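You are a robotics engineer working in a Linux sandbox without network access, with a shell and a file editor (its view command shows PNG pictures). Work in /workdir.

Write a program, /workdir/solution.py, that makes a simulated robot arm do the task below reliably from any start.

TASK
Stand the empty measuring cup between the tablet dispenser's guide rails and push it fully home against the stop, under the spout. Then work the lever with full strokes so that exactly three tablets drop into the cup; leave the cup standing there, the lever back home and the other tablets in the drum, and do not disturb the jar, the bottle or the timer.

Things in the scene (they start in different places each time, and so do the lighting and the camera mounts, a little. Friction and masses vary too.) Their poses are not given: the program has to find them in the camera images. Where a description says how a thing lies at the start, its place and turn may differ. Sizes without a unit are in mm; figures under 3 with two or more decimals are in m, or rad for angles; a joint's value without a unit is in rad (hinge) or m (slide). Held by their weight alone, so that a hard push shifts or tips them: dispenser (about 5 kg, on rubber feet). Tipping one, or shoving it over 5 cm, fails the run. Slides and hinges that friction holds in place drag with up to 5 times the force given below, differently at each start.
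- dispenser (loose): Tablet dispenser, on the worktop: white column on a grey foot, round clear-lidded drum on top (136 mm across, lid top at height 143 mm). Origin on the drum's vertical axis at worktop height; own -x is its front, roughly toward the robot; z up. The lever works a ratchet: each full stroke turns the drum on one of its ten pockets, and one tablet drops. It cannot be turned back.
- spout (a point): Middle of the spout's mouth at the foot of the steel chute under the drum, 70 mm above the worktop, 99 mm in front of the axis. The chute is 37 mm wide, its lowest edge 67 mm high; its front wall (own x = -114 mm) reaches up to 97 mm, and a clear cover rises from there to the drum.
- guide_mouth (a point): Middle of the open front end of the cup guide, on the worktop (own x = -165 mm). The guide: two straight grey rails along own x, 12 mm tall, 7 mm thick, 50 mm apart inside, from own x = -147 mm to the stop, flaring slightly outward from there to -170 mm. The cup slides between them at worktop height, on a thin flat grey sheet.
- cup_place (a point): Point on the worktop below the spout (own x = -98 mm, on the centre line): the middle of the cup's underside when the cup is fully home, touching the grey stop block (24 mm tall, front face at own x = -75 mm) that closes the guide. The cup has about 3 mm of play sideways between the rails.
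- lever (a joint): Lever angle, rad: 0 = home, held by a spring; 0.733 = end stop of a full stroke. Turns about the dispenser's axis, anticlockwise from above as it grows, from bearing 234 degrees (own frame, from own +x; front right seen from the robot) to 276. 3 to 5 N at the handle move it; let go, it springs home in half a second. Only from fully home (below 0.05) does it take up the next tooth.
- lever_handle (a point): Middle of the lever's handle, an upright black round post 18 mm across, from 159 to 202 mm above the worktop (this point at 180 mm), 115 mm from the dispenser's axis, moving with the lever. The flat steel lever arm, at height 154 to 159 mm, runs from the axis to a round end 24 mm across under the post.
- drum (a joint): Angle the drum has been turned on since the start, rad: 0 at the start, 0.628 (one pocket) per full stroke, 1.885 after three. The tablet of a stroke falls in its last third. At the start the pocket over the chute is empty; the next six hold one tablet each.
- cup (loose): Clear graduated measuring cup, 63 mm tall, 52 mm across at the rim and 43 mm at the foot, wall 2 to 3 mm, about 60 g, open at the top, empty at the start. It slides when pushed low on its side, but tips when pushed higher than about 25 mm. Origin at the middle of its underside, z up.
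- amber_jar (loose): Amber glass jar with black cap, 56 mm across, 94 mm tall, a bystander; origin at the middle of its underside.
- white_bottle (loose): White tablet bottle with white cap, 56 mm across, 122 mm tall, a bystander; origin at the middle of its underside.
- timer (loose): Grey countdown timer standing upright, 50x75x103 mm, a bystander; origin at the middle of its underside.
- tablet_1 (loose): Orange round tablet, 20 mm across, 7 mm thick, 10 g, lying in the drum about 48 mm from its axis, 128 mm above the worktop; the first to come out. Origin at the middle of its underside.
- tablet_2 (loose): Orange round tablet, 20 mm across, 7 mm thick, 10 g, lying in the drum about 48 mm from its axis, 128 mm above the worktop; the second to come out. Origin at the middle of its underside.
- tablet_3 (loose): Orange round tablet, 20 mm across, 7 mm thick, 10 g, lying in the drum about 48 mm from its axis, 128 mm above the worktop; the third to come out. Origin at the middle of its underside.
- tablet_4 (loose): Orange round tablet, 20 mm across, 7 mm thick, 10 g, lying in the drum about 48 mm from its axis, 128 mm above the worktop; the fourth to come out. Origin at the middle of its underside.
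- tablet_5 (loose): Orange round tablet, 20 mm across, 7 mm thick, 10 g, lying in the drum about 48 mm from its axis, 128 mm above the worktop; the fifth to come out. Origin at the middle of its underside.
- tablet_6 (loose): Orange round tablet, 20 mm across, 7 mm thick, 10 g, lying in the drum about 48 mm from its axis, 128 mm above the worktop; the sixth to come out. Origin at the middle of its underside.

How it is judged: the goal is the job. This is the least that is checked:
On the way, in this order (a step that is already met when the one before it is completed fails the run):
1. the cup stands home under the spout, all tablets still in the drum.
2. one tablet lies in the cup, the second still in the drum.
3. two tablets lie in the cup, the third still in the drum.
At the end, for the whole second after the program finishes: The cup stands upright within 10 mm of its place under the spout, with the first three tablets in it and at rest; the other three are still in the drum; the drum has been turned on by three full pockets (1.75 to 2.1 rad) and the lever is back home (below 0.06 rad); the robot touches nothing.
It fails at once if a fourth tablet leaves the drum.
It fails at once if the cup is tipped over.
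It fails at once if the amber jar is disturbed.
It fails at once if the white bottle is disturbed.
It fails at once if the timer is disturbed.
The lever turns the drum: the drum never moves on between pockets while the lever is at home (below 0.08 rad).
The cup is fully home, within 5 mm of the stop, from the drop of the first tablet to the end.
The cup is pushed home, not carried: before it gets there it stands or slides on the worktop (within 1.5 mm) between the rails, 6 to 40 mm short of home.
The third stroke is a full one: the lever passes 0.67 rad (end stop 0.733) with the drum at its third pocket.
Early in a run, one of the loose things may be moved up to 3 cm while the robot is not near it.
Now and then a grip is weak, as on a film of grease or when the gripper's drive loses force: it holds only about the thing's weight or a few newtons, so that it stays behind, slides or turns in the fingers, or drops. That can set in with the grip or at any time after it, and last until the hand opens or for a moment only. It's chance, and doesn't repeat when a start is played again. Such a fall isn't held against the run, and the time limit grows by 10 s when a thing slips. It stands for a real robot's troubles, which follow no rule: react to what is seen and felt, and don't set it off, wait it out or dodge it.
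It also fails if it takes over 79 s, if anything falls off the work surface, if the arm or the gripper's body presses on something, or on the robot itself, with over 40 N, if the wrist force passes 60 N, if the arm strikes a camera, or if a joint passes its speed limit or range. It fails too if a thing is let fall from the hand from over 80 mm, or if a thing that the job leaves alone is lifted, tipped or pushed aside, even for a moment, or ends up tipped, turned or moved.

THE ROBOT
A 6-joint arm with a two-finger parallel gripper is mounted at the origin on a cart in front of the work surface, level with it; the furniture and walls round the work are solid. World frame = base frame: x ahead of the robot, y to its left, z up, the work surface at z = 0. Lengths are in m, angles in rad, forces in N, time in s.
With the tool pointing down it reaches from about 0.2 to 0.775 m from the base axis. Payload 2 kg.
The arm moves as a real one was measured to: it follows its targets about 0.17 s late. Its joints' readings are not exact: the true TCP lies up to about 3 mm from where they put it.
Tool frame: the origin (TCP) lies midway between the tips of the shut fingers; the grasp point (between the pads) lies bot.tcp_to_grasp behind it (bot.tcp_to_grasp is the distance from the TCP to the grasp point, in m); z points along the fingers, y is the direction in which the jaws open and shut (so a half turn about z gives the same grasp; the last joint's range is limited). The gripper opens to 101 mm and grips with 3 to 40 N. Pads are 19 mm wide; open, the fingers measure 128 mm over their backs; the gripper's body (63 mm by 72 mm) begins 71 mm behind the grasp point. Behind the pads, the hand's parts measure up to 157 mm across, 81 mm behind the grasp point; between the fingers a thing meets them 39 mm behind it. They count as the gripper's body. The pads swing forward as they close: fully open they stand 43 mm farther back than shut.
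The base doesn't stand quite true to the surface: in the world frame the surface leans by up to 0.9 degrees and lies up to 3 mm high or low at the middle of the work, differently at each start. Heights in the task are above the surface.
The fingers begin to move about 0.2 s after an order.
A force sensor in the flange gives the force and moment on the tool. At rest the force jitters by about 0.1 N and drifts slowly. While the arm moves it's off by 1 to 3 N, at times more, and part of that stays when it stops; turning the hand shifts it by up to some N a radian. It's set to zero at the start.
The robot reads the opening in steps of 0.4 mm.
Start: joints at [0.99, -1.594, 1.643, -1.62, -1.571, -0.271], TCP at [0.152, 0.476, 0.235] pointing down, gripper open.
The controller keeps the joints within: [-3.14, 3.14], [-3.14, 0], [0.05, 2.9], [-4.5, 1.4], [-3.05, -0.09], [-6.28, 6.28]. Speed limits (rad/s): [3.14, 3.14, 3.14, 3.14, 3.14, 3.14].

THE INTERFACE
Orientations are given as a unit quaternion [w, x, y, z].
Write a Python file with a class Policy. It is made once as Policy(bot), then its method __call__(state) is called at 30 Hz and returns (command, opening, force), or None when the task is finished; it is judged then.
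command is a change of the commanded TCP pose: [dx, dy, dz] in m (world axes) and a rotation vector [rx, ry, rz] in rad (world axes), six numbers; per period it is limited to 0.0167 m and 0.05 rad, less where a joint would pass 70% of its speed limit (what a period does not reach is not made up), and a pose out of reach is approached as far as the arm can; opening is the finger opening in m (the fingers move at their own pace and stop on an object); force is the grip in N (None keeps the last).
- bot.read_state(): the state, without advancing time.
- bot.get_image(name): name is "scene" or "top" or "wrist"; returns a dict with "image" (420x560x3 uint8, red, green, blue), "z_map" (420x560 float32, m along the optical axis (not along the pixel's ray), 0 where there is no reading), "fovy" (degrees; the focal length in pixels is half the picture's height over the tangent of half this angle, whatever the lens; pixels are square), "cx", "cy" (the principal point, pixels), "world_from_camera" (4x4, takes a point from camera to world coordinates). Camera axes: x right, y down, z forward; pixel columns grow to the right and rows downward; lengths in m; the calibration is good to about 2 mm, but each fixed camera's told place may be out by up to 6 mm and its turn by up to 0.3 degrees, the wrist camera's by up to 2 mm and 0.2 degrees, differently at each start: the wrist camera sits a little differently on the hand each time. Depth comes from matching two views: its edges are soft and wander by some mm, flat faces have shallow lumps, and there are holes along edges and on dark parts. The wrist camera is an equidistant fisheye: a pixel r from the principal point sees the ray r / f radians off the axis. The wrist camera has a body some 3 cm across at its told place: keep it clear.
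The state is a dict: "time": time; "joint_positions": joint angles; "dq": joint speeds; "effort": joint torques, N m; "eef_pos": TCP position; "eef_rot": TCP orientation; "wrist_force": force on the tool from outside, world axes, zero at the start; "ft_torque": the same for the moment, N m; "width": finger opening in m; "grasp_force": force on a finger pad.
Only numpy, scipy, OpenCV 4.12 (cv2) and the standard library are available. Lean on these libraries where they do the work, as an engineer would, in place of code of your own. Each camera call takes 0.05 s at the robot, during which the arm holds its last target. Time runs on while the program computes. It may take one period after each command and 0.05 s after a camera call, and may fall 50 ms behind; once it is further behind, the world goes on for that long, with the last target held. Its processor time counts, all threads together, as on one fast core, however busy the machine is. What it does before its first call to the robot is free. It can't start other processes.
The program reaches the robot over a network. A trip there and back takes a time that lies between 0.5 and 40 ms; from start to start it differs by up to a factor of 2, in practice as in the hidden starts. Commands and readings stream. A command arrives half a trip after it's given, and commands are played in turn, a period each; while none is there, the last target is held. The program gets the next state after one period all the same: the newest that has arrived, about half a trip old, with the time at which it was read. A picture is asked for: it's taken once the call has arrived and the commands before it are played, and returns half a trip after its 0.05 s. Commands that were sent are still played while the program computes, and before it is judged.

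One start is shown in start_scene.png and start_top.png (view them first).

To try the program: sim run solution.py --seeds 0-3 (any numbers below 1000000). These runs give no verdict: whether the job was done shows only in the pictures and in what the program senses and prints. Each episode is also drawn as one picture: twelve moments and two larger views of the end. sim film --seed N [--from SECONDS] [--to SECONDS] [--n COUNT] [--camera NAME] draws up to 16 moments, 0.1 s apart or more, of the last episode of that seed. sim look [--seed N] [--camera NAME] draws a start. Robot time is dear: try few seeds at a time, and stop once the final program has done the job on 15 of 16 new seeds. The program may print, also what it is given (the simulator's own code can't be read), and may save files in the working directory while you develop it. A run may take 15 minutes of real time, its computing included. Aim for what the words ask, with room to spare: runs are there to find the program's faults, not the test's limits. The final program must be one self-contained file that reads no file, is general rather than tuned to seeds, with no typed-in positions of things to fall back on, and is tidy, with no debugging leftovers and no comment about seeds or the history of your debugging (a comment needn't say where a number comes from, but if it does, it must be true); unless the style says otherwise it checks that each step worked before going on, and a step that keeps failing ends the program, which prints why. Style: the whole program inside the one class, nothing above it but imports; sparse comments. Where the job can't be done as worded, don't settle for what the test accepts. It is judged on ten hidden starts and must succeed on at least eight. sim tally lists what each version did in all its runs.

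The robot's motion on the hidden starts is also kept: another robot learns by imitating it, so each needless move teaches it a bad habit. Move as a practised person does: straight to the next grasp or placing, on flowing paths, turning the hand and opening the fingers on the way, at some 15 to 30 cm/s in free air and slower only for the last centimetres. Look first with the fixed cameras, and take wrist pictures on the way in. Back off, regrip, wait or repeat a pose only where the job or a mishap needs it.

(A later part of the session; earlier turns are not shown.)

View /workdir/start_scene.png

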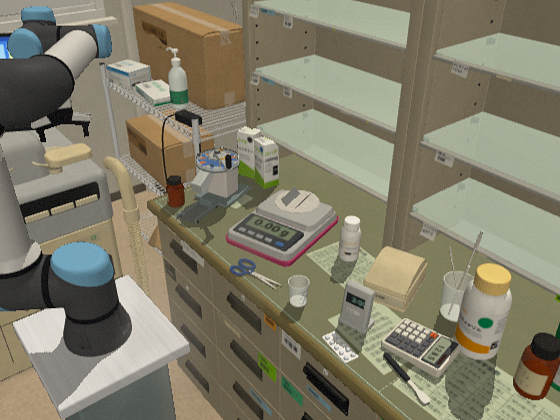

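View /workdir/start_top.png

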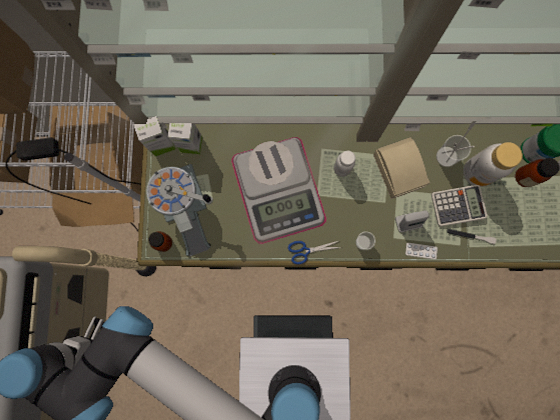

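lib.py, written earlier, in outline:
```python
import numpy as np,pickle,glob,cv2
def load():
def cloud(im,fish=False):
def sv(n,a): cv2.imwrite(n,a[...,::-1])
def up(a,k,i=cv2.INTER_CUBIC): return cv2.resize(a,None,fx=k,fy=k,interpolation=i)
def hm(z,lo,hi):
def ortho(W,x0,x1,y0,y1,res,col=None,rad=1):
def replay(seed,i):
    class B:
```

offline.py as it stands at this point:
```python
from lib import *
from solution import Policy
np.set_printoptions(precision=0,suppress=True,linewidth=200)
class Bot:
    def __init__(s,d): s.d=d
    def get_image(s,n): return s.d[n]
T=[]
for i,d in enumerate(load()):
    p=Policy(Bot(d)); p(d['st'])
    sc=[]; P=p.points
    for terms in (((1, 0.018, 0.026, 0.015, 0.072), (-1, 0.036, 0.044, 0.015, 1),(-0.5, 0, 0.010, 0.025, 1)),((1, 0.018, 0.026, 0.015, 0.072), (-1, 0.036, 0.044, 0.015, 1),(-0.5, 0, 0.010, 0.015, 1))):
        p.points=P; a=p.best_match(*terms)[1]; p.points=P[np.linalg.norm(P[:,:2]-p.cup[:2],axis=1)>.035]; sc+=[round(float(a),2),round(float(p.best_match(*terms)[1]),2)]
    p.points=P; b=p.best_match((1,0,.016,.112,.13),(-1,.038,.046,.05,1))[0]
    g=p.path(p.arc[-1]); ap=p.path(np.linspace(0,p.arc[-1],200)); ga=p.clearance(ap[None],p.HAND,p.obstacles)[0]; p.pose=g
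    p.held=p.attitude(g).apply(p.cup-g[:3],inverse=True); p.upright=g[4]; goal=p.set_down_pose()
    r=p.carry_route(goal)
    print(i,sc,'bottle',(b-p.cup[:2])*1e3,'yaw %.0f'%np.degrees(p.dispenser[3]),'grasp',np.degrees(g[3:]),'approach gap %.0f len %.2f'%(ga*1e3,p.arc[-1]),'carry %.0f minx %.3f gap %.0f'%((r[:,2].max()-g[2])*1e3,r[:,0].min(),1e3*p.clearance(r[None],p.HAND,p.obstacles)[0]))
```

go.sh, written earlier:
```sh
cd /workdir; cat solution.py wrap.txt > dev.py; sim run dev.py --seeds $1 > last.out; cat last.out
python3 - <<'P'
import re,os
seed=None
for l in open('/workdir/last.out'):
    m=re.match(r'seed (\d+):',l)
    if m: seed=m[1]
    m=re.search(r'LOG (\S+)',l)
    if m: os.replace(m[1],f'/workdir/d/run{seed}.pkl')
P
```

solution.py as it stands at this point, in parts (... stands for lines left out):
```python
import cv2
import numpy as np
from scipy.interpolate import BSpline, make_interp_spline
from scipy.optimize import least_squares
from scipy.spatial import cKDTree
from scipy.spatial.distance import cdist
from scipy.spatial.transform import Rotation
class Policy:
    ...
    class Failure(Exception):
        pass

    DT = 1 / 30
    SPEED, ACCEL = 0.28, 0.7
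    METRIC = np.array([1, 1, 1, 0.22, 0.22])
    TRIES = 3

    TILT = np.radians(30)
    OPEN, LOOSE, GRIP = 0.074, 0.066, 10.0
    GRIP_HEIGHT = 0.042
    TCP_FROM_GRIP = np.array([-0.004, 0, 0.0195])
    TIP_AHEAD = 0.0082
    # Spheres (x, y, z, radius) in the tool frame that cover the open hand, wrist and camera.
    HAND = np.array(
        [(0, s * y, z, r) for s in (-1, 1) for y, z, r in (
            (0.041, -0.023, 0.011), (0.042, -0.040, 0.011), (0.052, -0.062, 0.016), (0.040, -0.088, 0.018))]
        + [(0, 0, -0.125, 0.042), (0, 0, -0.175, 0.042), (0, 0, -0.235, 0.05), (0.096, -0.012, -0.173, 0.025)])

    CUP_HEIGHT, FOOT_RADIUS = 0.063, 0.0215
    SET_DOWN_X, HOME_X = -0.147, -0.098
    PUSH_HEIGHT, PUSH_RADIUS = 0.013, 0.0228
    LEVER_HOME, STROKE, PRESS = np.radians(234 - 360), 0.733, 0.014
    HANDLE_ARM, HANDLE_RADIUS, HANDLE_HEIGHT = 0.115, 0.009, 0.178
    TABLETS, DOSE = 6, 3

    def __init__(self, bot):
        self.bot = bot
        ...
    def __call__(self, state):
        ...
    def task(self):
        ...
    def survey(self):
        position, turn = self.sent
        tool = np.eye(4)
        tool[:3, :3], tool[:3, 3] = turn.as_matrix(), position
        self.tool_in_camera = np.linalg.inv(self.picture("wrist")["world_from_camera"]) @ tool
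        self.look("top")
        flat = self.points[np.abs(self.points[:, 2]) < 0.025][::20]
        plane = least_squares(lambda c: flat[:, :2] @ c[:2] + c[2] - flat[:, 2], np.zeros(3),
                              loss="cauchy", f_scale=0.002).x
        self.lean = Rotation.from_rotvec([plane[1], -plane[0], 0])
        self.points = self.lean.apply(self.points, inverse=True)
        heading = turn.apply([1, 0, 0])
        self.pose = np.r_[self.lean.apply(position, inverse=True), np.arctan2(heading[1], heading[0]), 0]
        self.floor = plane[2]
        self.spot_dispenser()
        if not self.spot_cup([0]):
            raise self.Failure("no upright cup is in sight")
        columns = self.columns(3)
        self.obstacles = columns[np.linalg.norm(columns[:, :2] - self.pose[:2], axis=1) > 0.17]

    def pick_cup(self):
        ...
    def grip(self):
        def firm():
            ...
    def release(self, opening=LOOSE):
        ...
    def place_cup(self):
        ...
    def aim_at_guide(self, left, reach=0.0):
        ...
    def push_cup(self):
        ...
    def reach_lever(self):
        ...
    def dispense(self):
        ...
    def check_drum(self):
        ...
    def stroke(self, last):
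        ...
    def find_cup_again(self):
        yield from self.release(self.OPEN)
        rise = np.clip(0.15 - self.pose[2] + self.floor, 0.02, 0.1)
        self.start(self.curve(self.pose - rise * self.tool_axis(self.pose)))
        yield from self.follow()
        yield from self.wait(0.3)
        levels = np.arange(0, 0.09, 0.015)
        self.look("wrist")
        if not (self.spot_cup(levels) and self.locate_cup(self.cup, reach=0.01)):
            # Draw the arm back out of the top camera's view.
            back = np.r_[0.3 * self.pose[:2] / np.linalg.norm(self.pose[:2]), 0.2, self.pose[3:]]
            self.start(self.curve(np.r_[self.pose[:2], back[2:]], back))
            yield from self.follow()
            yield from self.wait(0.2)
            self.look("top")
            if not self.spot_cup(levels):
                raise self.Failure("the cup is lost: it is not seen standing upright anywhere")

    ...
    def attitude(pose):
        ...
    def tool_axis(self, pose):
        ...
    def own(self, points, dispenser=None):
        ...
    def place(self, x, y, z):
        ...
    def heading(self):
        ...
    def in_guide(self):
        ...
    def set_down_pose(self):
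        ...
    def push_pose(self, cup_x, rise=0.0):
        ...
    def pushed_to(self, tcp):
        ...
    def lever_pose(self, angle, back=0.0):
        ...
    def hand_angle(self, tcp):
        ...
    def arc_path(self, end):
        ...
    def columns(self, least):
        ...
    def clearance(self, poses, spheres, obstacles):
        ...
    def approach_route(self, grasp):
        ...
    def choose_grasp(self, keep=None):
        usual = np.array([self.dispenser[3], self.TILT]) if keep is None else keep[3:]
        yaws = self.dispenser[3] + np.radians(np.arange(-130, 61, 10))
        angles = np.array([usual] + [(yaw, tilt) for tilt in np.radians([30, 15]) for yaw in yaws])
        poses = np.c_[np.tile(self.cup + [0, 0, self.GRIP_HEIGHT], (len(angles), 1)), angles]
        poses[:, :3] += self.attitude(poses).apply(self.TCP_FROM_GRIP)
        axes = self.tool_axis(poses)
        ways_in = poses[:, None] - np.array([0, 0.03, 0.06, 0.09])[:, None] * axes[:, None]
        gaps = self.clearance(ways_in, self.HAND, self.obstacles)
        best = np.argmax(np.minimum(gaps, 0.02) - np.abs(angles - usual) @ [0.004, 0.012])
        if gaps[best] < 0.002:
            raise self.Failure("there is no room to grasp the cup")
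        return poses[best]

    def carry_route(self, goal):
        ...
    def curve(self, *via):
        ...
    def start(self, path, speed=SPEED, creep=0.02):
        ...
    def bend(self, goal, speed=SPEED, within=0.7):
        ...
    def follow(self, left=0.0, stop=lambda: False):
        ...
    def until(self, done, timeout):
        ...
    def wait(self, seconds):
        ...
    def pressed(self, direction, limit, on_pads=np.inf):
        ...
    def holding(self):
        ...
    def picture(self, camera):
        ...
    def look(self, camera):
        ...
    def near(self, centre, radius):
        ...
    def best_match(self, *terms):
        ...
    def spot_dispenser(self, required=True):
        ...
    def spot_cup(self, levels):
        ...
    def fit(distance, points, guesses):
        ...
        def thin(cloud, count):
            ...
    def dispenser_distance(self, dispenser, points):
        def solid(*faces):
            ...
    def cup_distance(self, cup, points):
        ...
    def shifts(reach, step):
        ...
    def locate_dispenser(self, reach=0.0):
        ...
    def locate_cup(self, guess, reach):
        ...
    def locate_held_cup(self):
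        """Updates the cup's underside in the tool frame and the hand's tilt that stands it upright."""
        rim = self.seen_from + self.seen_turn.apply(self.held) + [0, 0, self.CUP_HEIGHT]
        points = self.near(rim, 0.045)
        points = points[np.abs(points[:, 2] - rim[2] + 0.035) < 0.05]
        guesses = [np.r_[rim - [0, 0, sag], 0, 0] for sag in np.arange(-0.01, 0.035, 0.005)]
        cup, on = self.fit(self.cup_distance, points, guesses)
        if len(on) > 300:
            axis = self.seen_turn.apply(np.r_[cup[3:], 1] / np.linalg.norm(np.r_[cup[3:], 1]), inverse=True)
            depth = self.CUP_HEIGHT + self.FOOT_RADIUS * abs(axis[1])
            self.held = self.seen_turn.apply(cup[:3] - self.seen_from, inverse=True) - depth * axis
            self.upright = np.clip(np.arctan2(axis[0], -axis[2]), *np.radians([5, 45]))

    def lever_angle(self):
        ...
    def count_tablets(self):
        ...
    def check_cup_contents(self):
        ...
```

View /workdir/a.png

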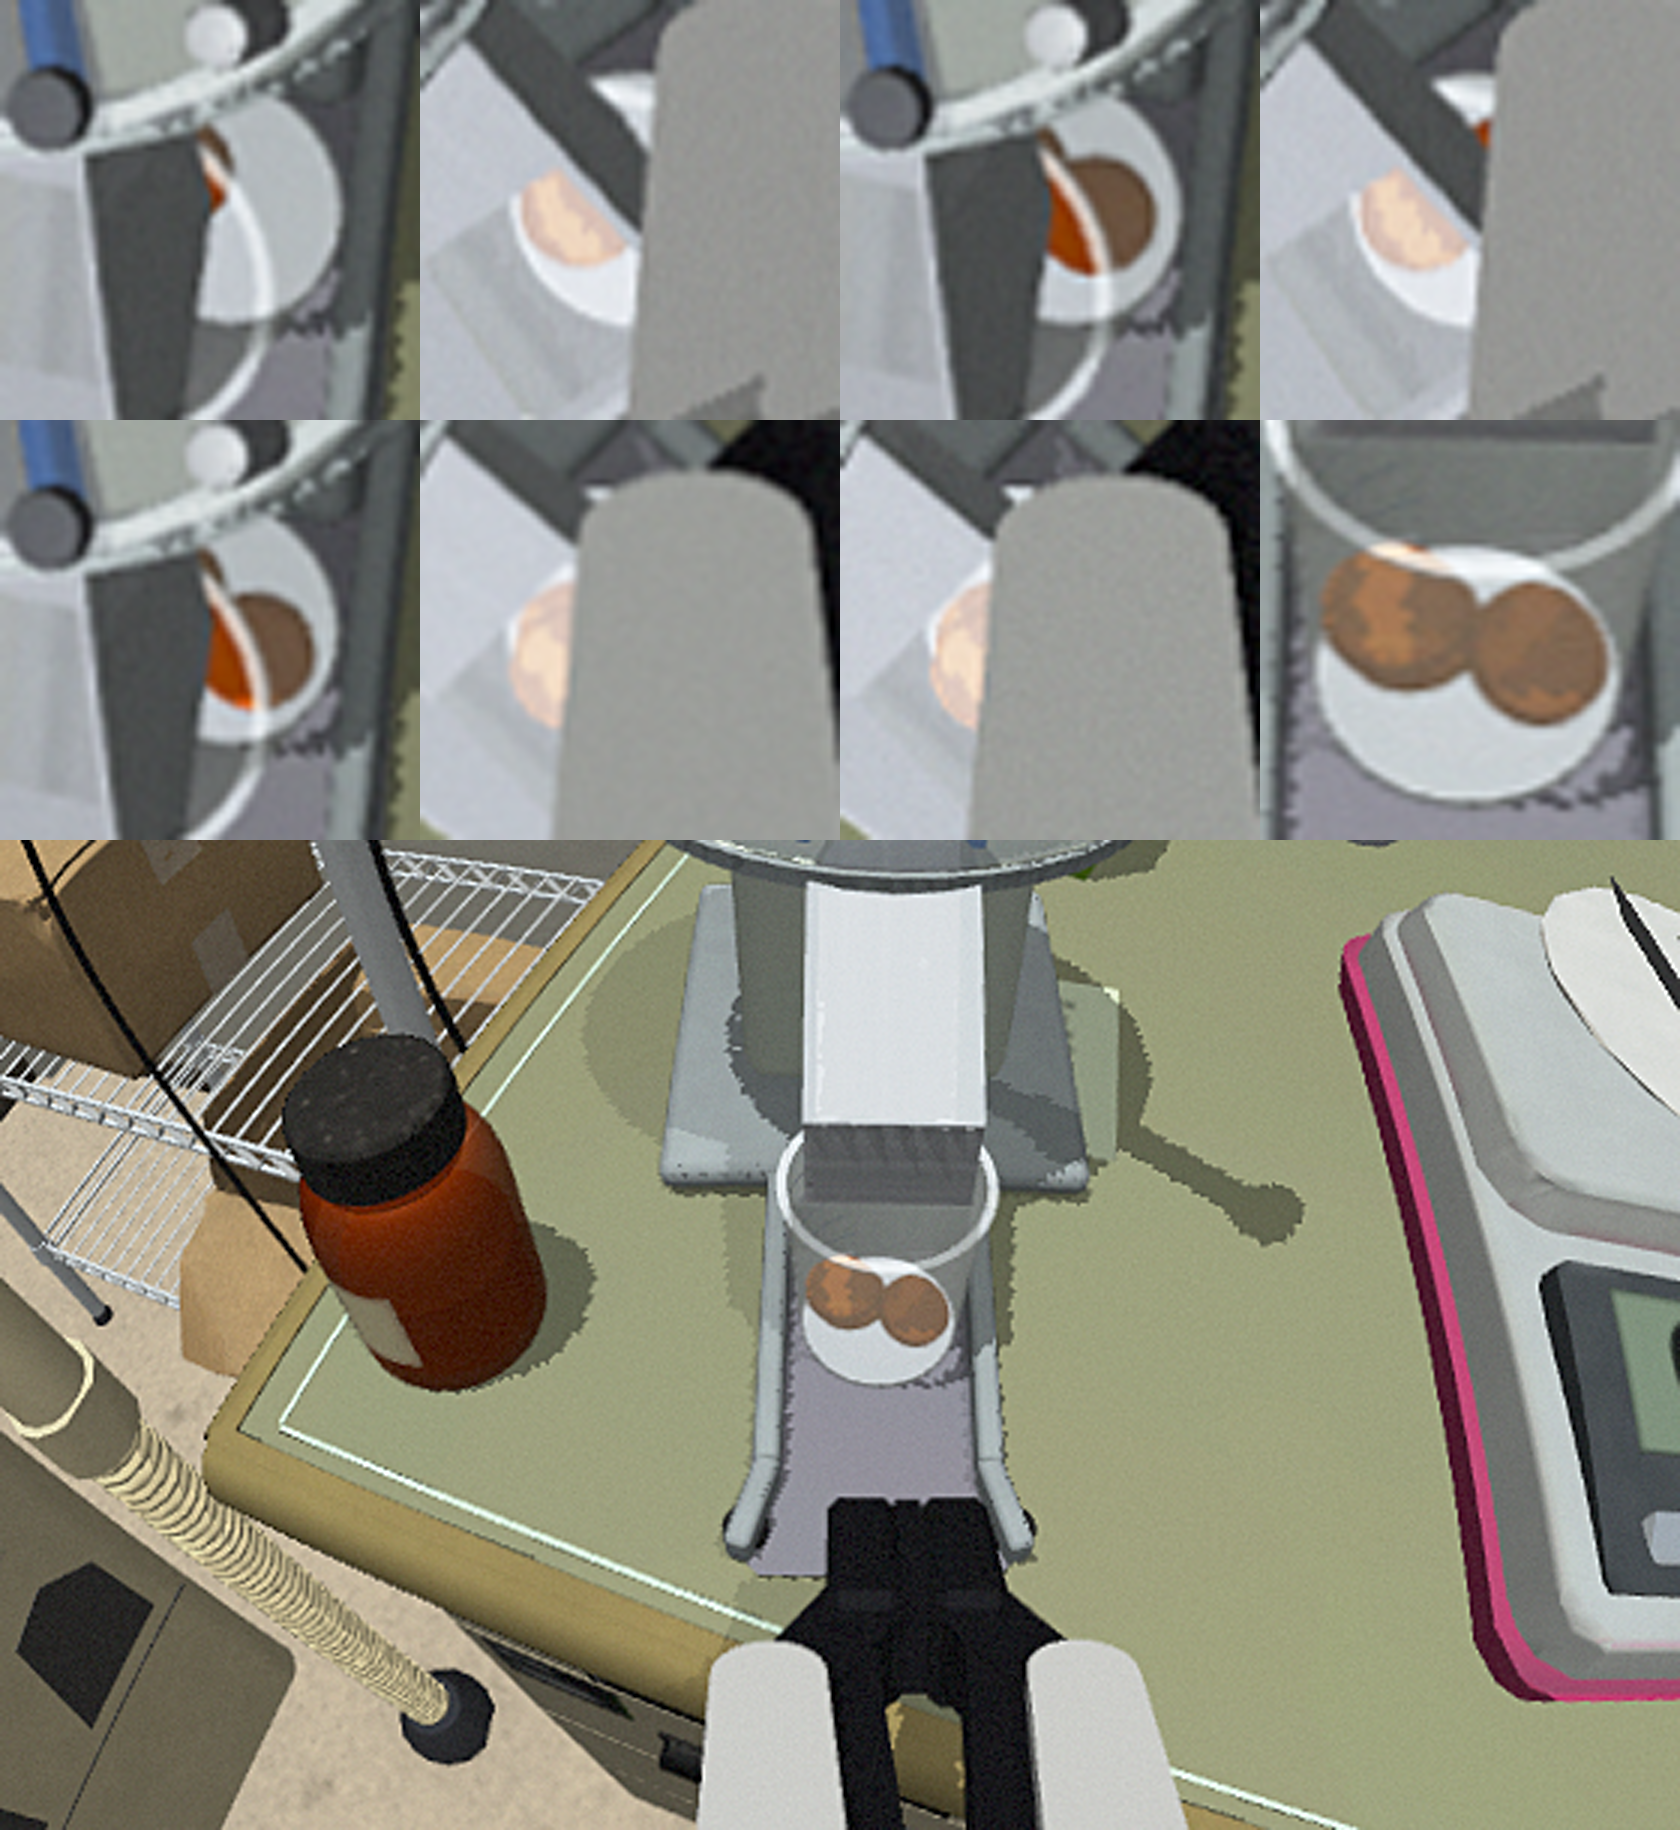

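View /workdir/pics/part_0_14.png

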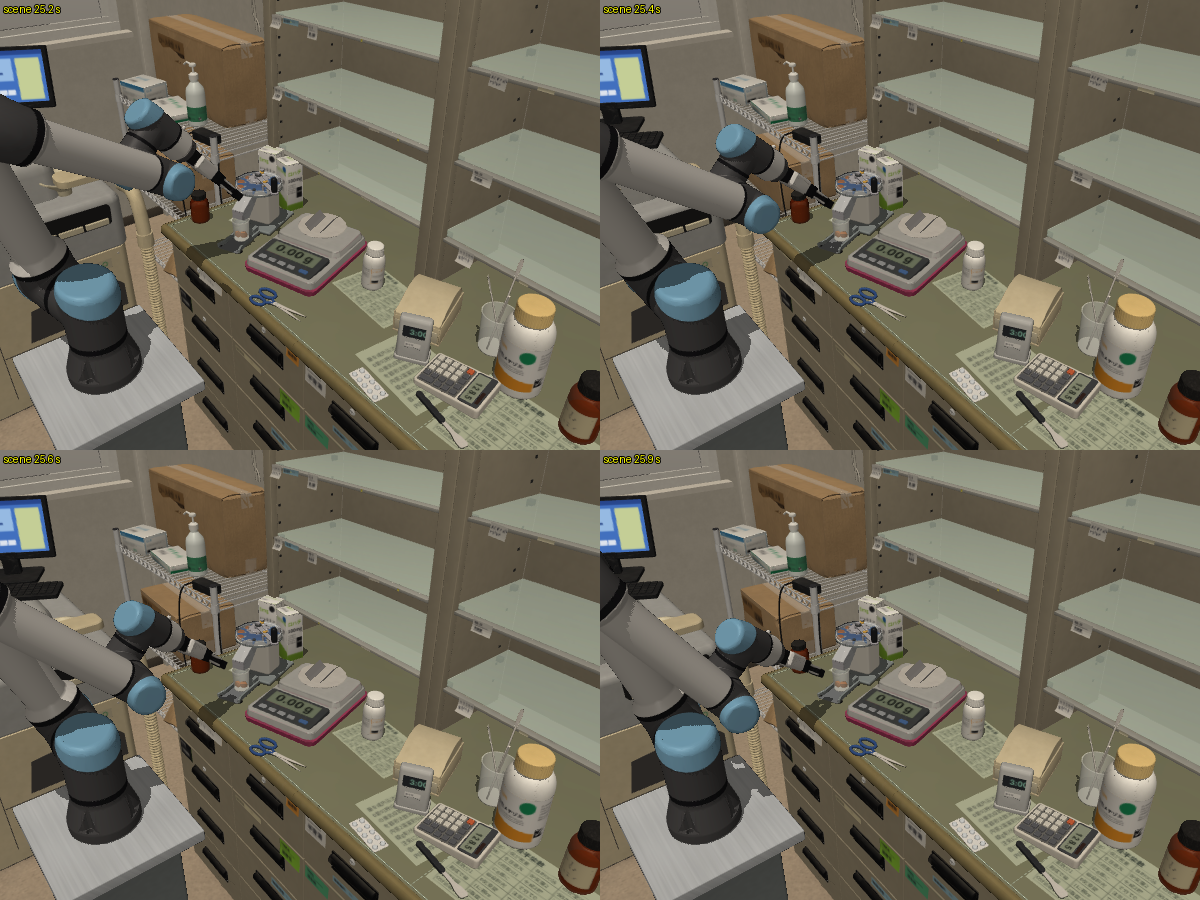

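```bash
cd /workdir; cat > kin.py <<'E'
from lib import *
from scipy.spatial.transform import Rotation as R
a=[0,-.425,-.3922,0,0,0]; d=[.1625,0,0,.1333,.0997,.0996]; al=[np.pi/2,0,0,np.pi/2,-np.pi/2,0]
def fk(q):
    T=np.diag([-1.,-1,1,1]); out=[]
    for i in range(6):
        c,s,ca,sa=np.cos(q[i]),np.sin(q[i]),np.cos(al[i]),np.sin(al[i])
        T=T@np.array([[c,-s*ca,s*sa,a[i]*c],[s,c*ca,-c*sa,a[i]*s],[0,sa,ca,d[i]],[0,0,0,1]]); out.append(T)
    return out
st=load()[0]['st']; F=fk(st['joint_positions'])[-1]; TT=np.eye(4); TT[:3,:3]=R.from_quat(st['eef_rot'],scalar_first=True).as_matrix(); TT[:3,3]=st['eef_pos']; TOOL=np.linalg.inv(F)@TT
L=TOOL[2,3]+d[5]
def elbow(pose):
    z=R.from_euler('ZYX',[pose[3],-pose[4],np.pi]).apply([0,0,1]); w=pose[:3]-L*z; r=np.hypot(*w[:2])
    q1=np.arctan2(w[1],w[0])-np.arcsin(min(d[3]/r,1)); n=np.array([-np.sin(q1),np.cos(q1),0]); k=np.cross(n,z); k/=np.linalg.norm(k)
    e=np.array([np.cos(q1),np.sin(q1),0]); k*=np.sign(k@e); p=w-d[4]*k-d[3]*n-[0,0,d[0]]; D=np.linalg.norm(p)
    return np.arccos(np.clip((D*D-a[1]**2-a[2]**2)/(2*a[1]*a[2]),-1,1)),r
if __name__=='__main__':
    np.set_printoptions(precision=3,suppress=True,linewidth=200); print(TOOL)
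    for sd in (3,8,13,118):
        log=pickle.load(open(f'd/run{sd}.pkl','rb'))[0]; Q=np.array([l[0]['joint_positions'] for l in log]); E=np.array([elbow(l[1]) for l in log])
        EL=np.array([fk(q)[1][:3,3] for q in Q]); ph=[l[3].split('/')[0] for l in log]
        print(sd,{p:(round(float(Q[np.array(ph)==p,2].max()),2),round(float(E[np.array(ph)==p,0].max()),2),round(float(E[np.array(ph)==p,1].min()),2)) for p in dict.fromkeys(ph)},EL.min(0),EL.max(0))
    from solution import Policy
    class Bot:
        def __init__(s,d): s.d=d
        def get_image(s,n): return s.d[n]
    rows=[]
    for i,dd in enumerate(load()):
        p=Policy(Bot(dd)); p(dd['st']); g=p.path(p.arc[-1]); ap=p.path(np.linspace(0,p.arc[-1],60)); p.pose=g
        p.held=p.attitude(g).apply(p.cup-g[:3],inverse=True); p.upright=g[4]; r=p.carry_route(p.set_down_pose())
        v=p.push_pose(-0.17,rise=0.075); v[4]=np.radians(50); p.upright=np.radians(45)
        rows.append([max(elbow(x)[0] for x in ap),min(elbow(x)[1] for x in ap),max(elbow(x)[0] for x in r),elbow(p.push_pose(-.157))[0],elbow(p.set_down_pose())[0],elbow(v)[0]])
    rows=np.array(rows); print('approach, min r, carry, push, setdown45, inspect'); print(rows.max(0),rows.min(0)); print(rows[[13,14,15,25,34]]); print(np.sort(rows[:,0])[-8:],np.sort(rows[:,2])[-8:],np.sort(rows[:,3])[-8:])
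E
python3 kin.py
```

```text
[[ 0.     1.     0.    -0.001]
 [-1.     0.    -0.    -0.   ]
 [-0.    -0.     1.     0.233]
 [ 0.     0.     0.     1.   ]]
3 {'pick_cup': (2.29, 2.3, 0.27), 'place_cup': (2.57, 2.58, 0.3), 'push_cup': (2.7, 2.7, 0.28), 'reach_lever': (2.58, 2.59, 0.32), 'dispense': (2.15, 2.16, 0.39), '': (2.15, 2.16, 0.39)} [-0.253 -0.086  0.499] [0.059 0.145 0.587]
8 {'pick_cup': (2.34, 2.34, 0.22), 'place_cup': (2.56, 2.56, 0.28), 'push_cup': (2.61, 2.61, 0.31), 'reach_lever': (2.51, 2.51, 0.34), 'dispense': (2.1, 2.1, 0.43), '': (2.01, 1.99, 0.46)} [-0.294 -0.097  0.448] [0.042 0.233 0.587]
13 {'pick_cup': (2.31, 2.31, 0.23), 'place_cup': (2.52, 2.53, 0.29), 'find_cup_again': (2.53, 2.52, 0.13), '': (2.3, 2.29, 0.13)} [-0.286 -0.094  0.278] [0.03  0.39  0.587]
118 {'task': (2.61, 2.61, 0.21), 'wait': (2.83, 2.83, 0.22), 'follow': (2.82, 2.83, 0.22), '': (2.83, 2.83, 0.22)} [-0.304 -0.1    0.432] [0.049 0.257 0.587]
approach, min r, carry, push, setdown45, inspect
[2.511 0.347 2.649 2.778 2.903 3.001] [2.13  0.191 2.262 2.505 2.576 2.695]
[[2.309 0.234 2.54  2.668 2.763 2.906]
 [2.299 0.257 2.47  2.602 2.686 2.854]
 [2.307 0.277 2.484 2.52  2.58  2.695]
 [2.36  0.274 2.552 2.676 2.754 2.894]
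 [2.375 0.234 2.535 2.667 2.764 2.924]]
[2.399 2.407 2.414 2.42  2.424 2.435 2.471 2.511] [2.568 2.581 2.582 2.582 2.597 2.599 2.618 2.649] [2.671 2.676 2.704 2.704 2.714 2.72  2.748 2.778]
```

```bash
cd /workdir; python3 - <<'E'
s=open('solution.py').read()
def rep(a,b,n=1):
    global s
    assert s.count(a)>=1,a
    s=s.replace(a,b)
rep('    TILT = np.radians(30)\n','''    # Tilted enough to reach under the chute; much more would fold the elbow onto the shoulder.
    TILT, MAX_TILT = np.radians([25, 32])
''')
rep('TIP_AHEAD = 0.0082','TIP_AHEAD = 0.0095 * np.cos(TILT)')
rep('*np.radians([5, 45]))','0.1, self.MAX_TILT)')
rep('for tilt in np.radians([30, 15])','for tilt in (self.TILT, self.TILT / 2)')
rep('''            back = np.r_[0.3 * self.pose[:2] / np.linalg.norm(self.pose[:2]), 0.2, self.pose[3:]]
            self.start(self.curve(np.r_[self.pose[:2], back[2:]], back))
''','''            self.start(self.curve(np.r_[self.pose[:2], self.parked[2] + 0.03, self.pose[3], 0], self.parked))
''')
rep('''        self.floor = plane[2]
''','''        self.parked, self.floor = self.pose, plane[2]
''')
rep('PUSH_HEIGHT, PUSH_RADIUS = 0.013,','PUSH_HEIGHT, PUSH_RADIUS = 0.0135,')
open('solution.py','w').write(s)
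E
sed -i 's/p.upright=np.radians(45)/p.upright=p.MAX_TILT/' kin.py; python3 kin.py | tail -8; python3 offline.py | awk '{print}' | grep -v -E "gap 2[0-9] len.*gap (1[5-9]|2)" ; bash go.sh 2,3,14,118 | grep -v -E "LOG|drawn|printed"; python3 summ.py 2 3 14 118
```

View /workdir/a.png

View /workdir/b.png

```text
approach, min r, carry, push, setdown45, inspect
[2.435 0.355 2.571 2.693 2.693 3.   ] [2.107 0.207 2.223 2.432 2.419 2.696]
[[2.281 0.248 2.466 2.588 2.582 2.906]
 [2.265 0.271 2.396 2.523 2.512 2.854]
 [2.261 0.293 2.404 2.455 2.443 2.696]
 [2.295 0.291 2.482 2.6   2.592 2.895]
 [2.343 0.249 2.46  2.586 2.578 2.924]]
[2.357 2.364 2.367 2.372 2.373 2.388 2.416 2.435] [2.493 2.507 2.508 2.51  2.522 2.523 2.543 2.571] [2.589 2.6   2.626 2.627 2.633 2.641 2.667 2.693]
16 [0.78, 0.41, 0.78, 0.09] bottle [168.  88.] yaw 10 grasp [20. 25.] approach gap 19 len 0.89 carry 75 minx 0.423 gap 19
22 [0.82, 0.41, 0.82, 0.12] bottle [192.  16.] yaw 18 grasp [18. 25.] approach gap 25 len 0.87 carry 75 minx 0.458 gap 14
seed 2: ran (23.9 s)
  peaks (forces smoothed over 0.04 s; joint_speed as a share of its limit): {'wrist_N': 8.81, 'joint_speed': 0.44}
    Done at 22.5 s: the cup is home and three tablets are dispensed.
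seed 3: ran (24.34 s)
  peaks (forces smoothed over 0.04 s; joint_speed as a share of its limit): {'wrist_N': 8.52, 'joint_speed': 0.43}
    Done at 22.9 s: the cup is home and three tablets are dispensed.
seed 14: ran (24.56 s)
  peaks (forces smoothed over 0.04 s; joint_speed as a share of its limit): {'wrist_N': 9.83, 'joint_speed': 0.41}
    Done at 23.2 s: the cup is home and three tablets are dispensed.
seed 118: ran (23.5 s)
  peaks (forces smoothed over 0.04 s; joint_speed as a share of its limit): {'wrist_N': 6.12, 'joint_speed': 0.44}
    Done at 22.1 s: the cup is home and three tablets are dispensed.
4 run
== seed 2 T 22.5
 grasp [ 583.3 -162.1   22.8   16.5   12.5] [ 588.5 -155.    19.3   16.5   12.5] ["('top', 0.08654459777601772)"]
 disp ['[571.  317.8   0.7  16.5]', '[570.  318.2   0.7  17.6]'] ['[564.2 315.8  -3.6  16.4]', '[564.6 314.5  -2.9  16.1]', '[562.7 315.8  -3.5  16.3]'] ['[562.7 315.8  -3.5  16.3]']
 held ['(([-6.4, -0.1, 21.3]), 14.276736', '(([-6.4, -0.1, 21.3]), 14.287019']
 cup ['True,([-118.1, -459.2,   -3.4]))', 'True,([-118.1, -458.2,   -3.5]))', 'True,([-145.8,   -0.5,    0.1]))', 'True,([-121.7,   -0.9,   -0.3]))', 'True,([-99.7,  -0.7,  -0.4]))']
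 lever [0.008, 0.444, 0.734, -0.004, 0.735, -0.003, 0.731, 0.004] ['6', '5', '4', '3']
== seed 3 T 22.9
 grasp [ 531.1 -231.4   12.4   25.4   25. ] [ 550.9 -230.2   12.9    5.4   25. ] ["('top', 0.09045360279185588)"]
 disp ['[559.  294.6 -10.2  25.4]', '[558.  296.  -10.2  26. ]'] ['[558.7 301.   -7.5  25.3]', '[559.1 300.   -7.   25.2]', '[557.3 300.5  -6.8  25.7]'] ['[557.3 300.5  -6.8  25.7]']
 held ['(([-14. ,   0.7,  18. ]), 25.235', '(([-14.1,   0.7,  18. ]), 25.368']
 cup ['True,([-236.9, -469.5,   -0. ]))', 'True,([-236.7, -469. ,    0.5]))', 'True,([-146.8,    0.3,   -0. ]))', 'True,([-121.4,   -0.6,   -0.4]))', 'True,([-99.4,  -0.5,  -0.3]))']
 lever [0.001, 0.457, 0.741, 0.004, 0.74, 0.006, 0.737, 0.001] ['6', '5', '4', '3']
== seed 14 T 23.2
 grasp [ 512.4 -240.5   19.9   23.8   25. ] [ 533.6 -254.4   18.7   -6.2   25. ] ["('top', 0.08880218275329643)"]
 disp ['[600.2 301.7  -2.7  23.8]', '[602.  305.5  -2.7  25.4]'] ['[601.7 295.6  -3.1  24. ]', '[601.9 295.2  -2.6  24. ]', '[600.  295.5  -2.6  24.3]'] ['[600.  295.5  -2.6  24.3]']
 held ['(([-14.6,   0.7,  17.9]), 25.973', '(([-14.7,   0.8,  17.7]), 26.068']
 cup ['True,([-289.2, -480.7,   -1.7]))', 'True,([-288.9, -479.8,   -1.2]))', 'True,([-146.2,    0.4,    0.1]))', 'True,([-122.1,    1.6,   -0.2]))', 'True,([-99.7,   1.7,  -0.3]))']
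 lever [0.008, 0.444, 0.732, -0.001, 0.737, -0.004, 0.733, -0.01] ['6', '5', '4', '3']
== seed 118 T 22.1
 grasp [ 422.9 -217.5   18.9   18.8   25. ] [ 407.8 -212.2   18.7   18.8   25. ] ["('top', 0.07479064196384087)"]
 disp ['[566.6 337.   -3.7  18.8]', '[566.  337.9  -3.7  20.8]'] ['[567.4 338.2  -3.2  20.5]', '[567.6 337.7  -1.7  20.6]', '[566.2 337.1  -1.9  20.5]'] ['[566.2 337.1  -1.9  20.5]']
 held ['(([-14.4,   0.6,  17.6]), 26.095', '(([-14.4,   0.8,  17.7]), 26.023']
 cup ['True,([-333.2, -469.1,   -0.5]))', 'True,([-332.2, -468.5,   -0.2]))', 'True,([-146.6,    0.4,    0. ]))', 'True,([-120.9,    0.5,   -0.5]))', 'True,([-99.8,   0.7,  -0.5]))']
 lever [0.007, 0.435, 0.741, 0.013, 0.737, 0.01, 0.734, -0.002] ['6', '5', '4', '3']
```

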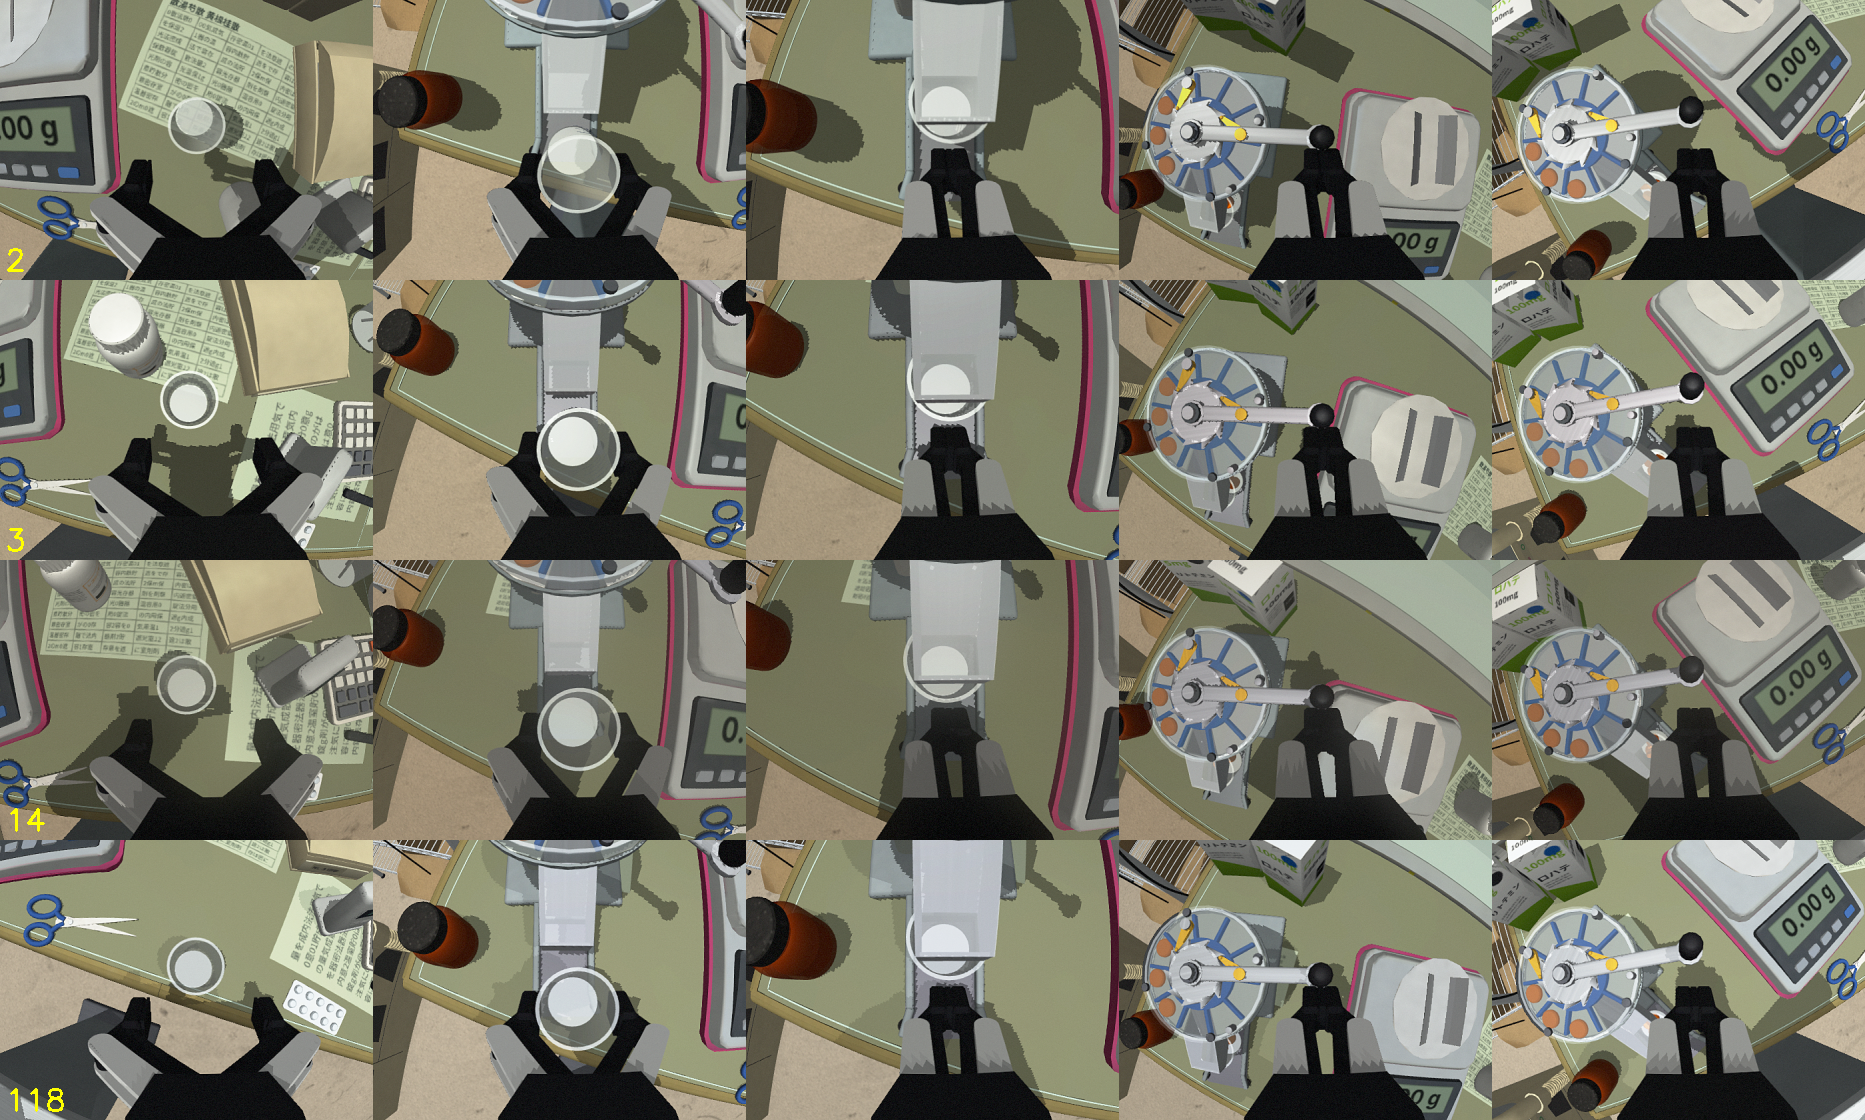

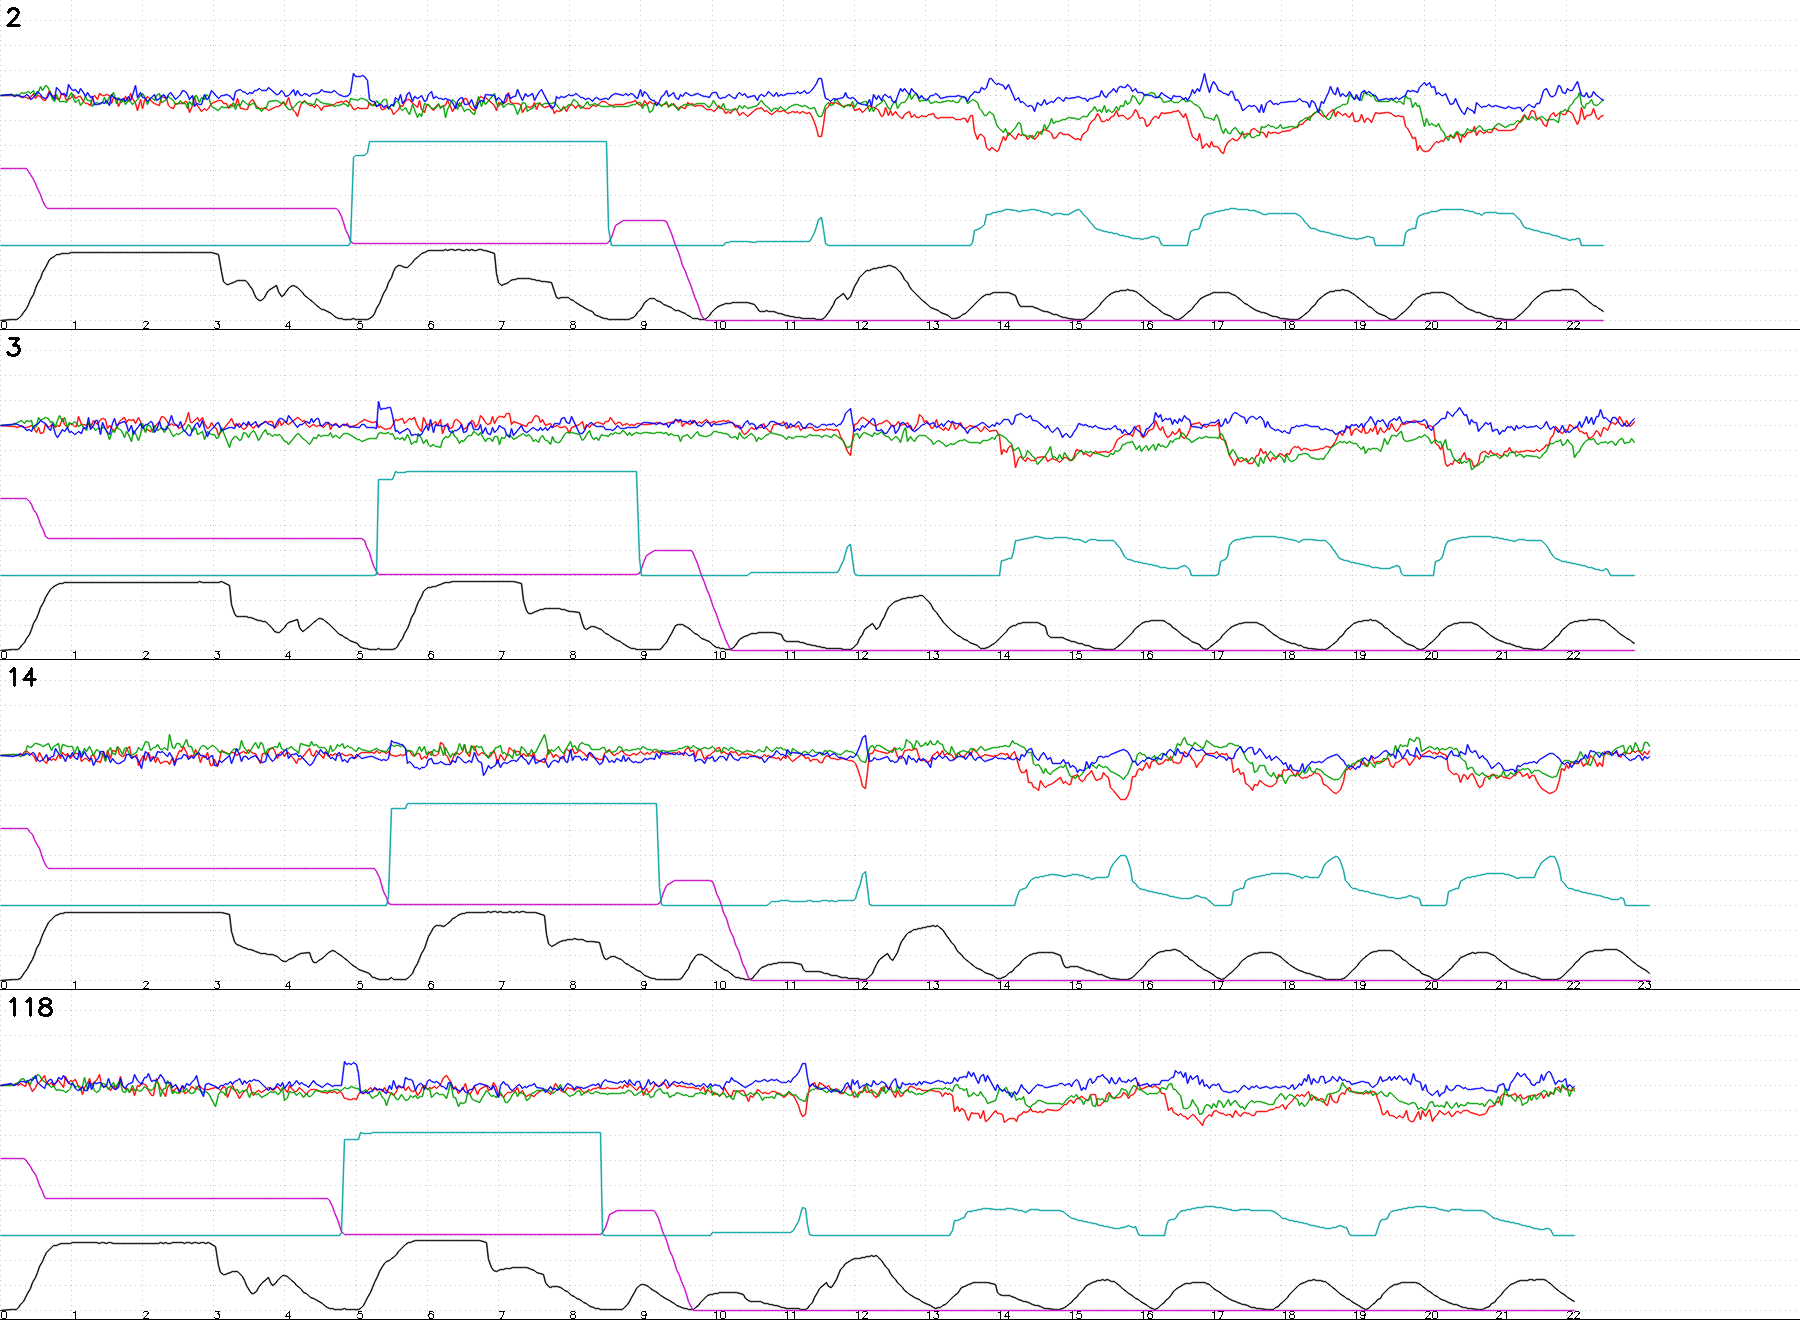

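```bash
cd /workdir; cat > t10.py <<'E'
from lib import *
import sys,solution
np.set_printoptions(precision=2,suppress=True,linewidth=250)
for sd in sys.argv[1:]:
    log,ims,ev=pickle.load(open(f'd/run{sd}.pkl','rb')); k=[i for i,x in enumerate(ims) if x[0]=='top'][-1]; o=[]
    def rp(i):
        p=replay(sd,i); f=p.fit
        def g(*a): p._r=f(*a); return p._r
        p.fit=g; return p
    for i,x,r in ((2,None,.04),(3,None,.04),(k+3,-.147,.01),(k+4,-.121,.005),(k+5,-.098,.015)):
        p=rp(i); p.locate_cup(p.cup if x is None else p.place(x,0,0),r); c,on=p._r; a,b=(on[on[:,2]>p.cup[2]+.058,:2]-c).T; o.append(len(np.unique(np.floor(np.arctan2(b,a)*12/np.pi))))
    d=[]
    for i,r in ((k+1,.04),(k+2,0),(k+6,0),(k+9,0),(len(ims)-1,0)):
        p=rp(i); p.locate_dispenser(r); d.append(int(np.sum(p.own(p._r[1])[:,0]<-.075)))
    sh=[]
    for i in (k+6,len(ims)-1):
        p=rp(i); x,y,z=p.own(p.points).T
        ring = (np.abs(np.hypot(x, y) - 0.048) < 0.012) & (np.abs(z - 0.143) < 0.004)
        hue, sat, _ = cv2.cvtColor(p.colours[None, ring], cv2.COLOR_RGB2HSV)[0].T
        oo = (hue > 3) & (hue < 17) & (sat > 75); kk=np.round((np.pi - np.arctan2(y[ring], x[ring])) * 5 / np.pi).astype(int) % 10
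        s=np.bincount(kk,oo,10)/np.maximum(np.bincount(kk,minlength=10),1); sh+=[s[s>.12].min(),s[s<.12].max(),np.median(hue[oo]),np.median(sat[oo])]
    print(sd,'sectors',o,'disp',d,'share',np.array(sh))
E
python3 t10.py 2 3 14 118
```

```text
2 sectors [24, 24, 16, 14, 12] disp [1561, 2488, 587, 603, 486] share [  0.21   0.    12.   139.     0.41   0.02  12.   136.  ]
3 sectors [24, 24, 16, 16, 12] disp [1878, 2329, 537, 567, 420] share [  0.25   0.    13.   127.     0.41   0.03  13.   126.  ]
14 sectors [24, 24, 17, 15, 13] disp [1828, 2277, 561, 592, 442] share [  0.21   0.01  12.   140.     0.41   0.    12.   141.  ]
118 sectors [21, 24, 16, 13, 12] disp [2001, 2431, 498, 546, 381] share [  0.26   0.01  12.   142.     0.4    0.    12.   141.  ]
```

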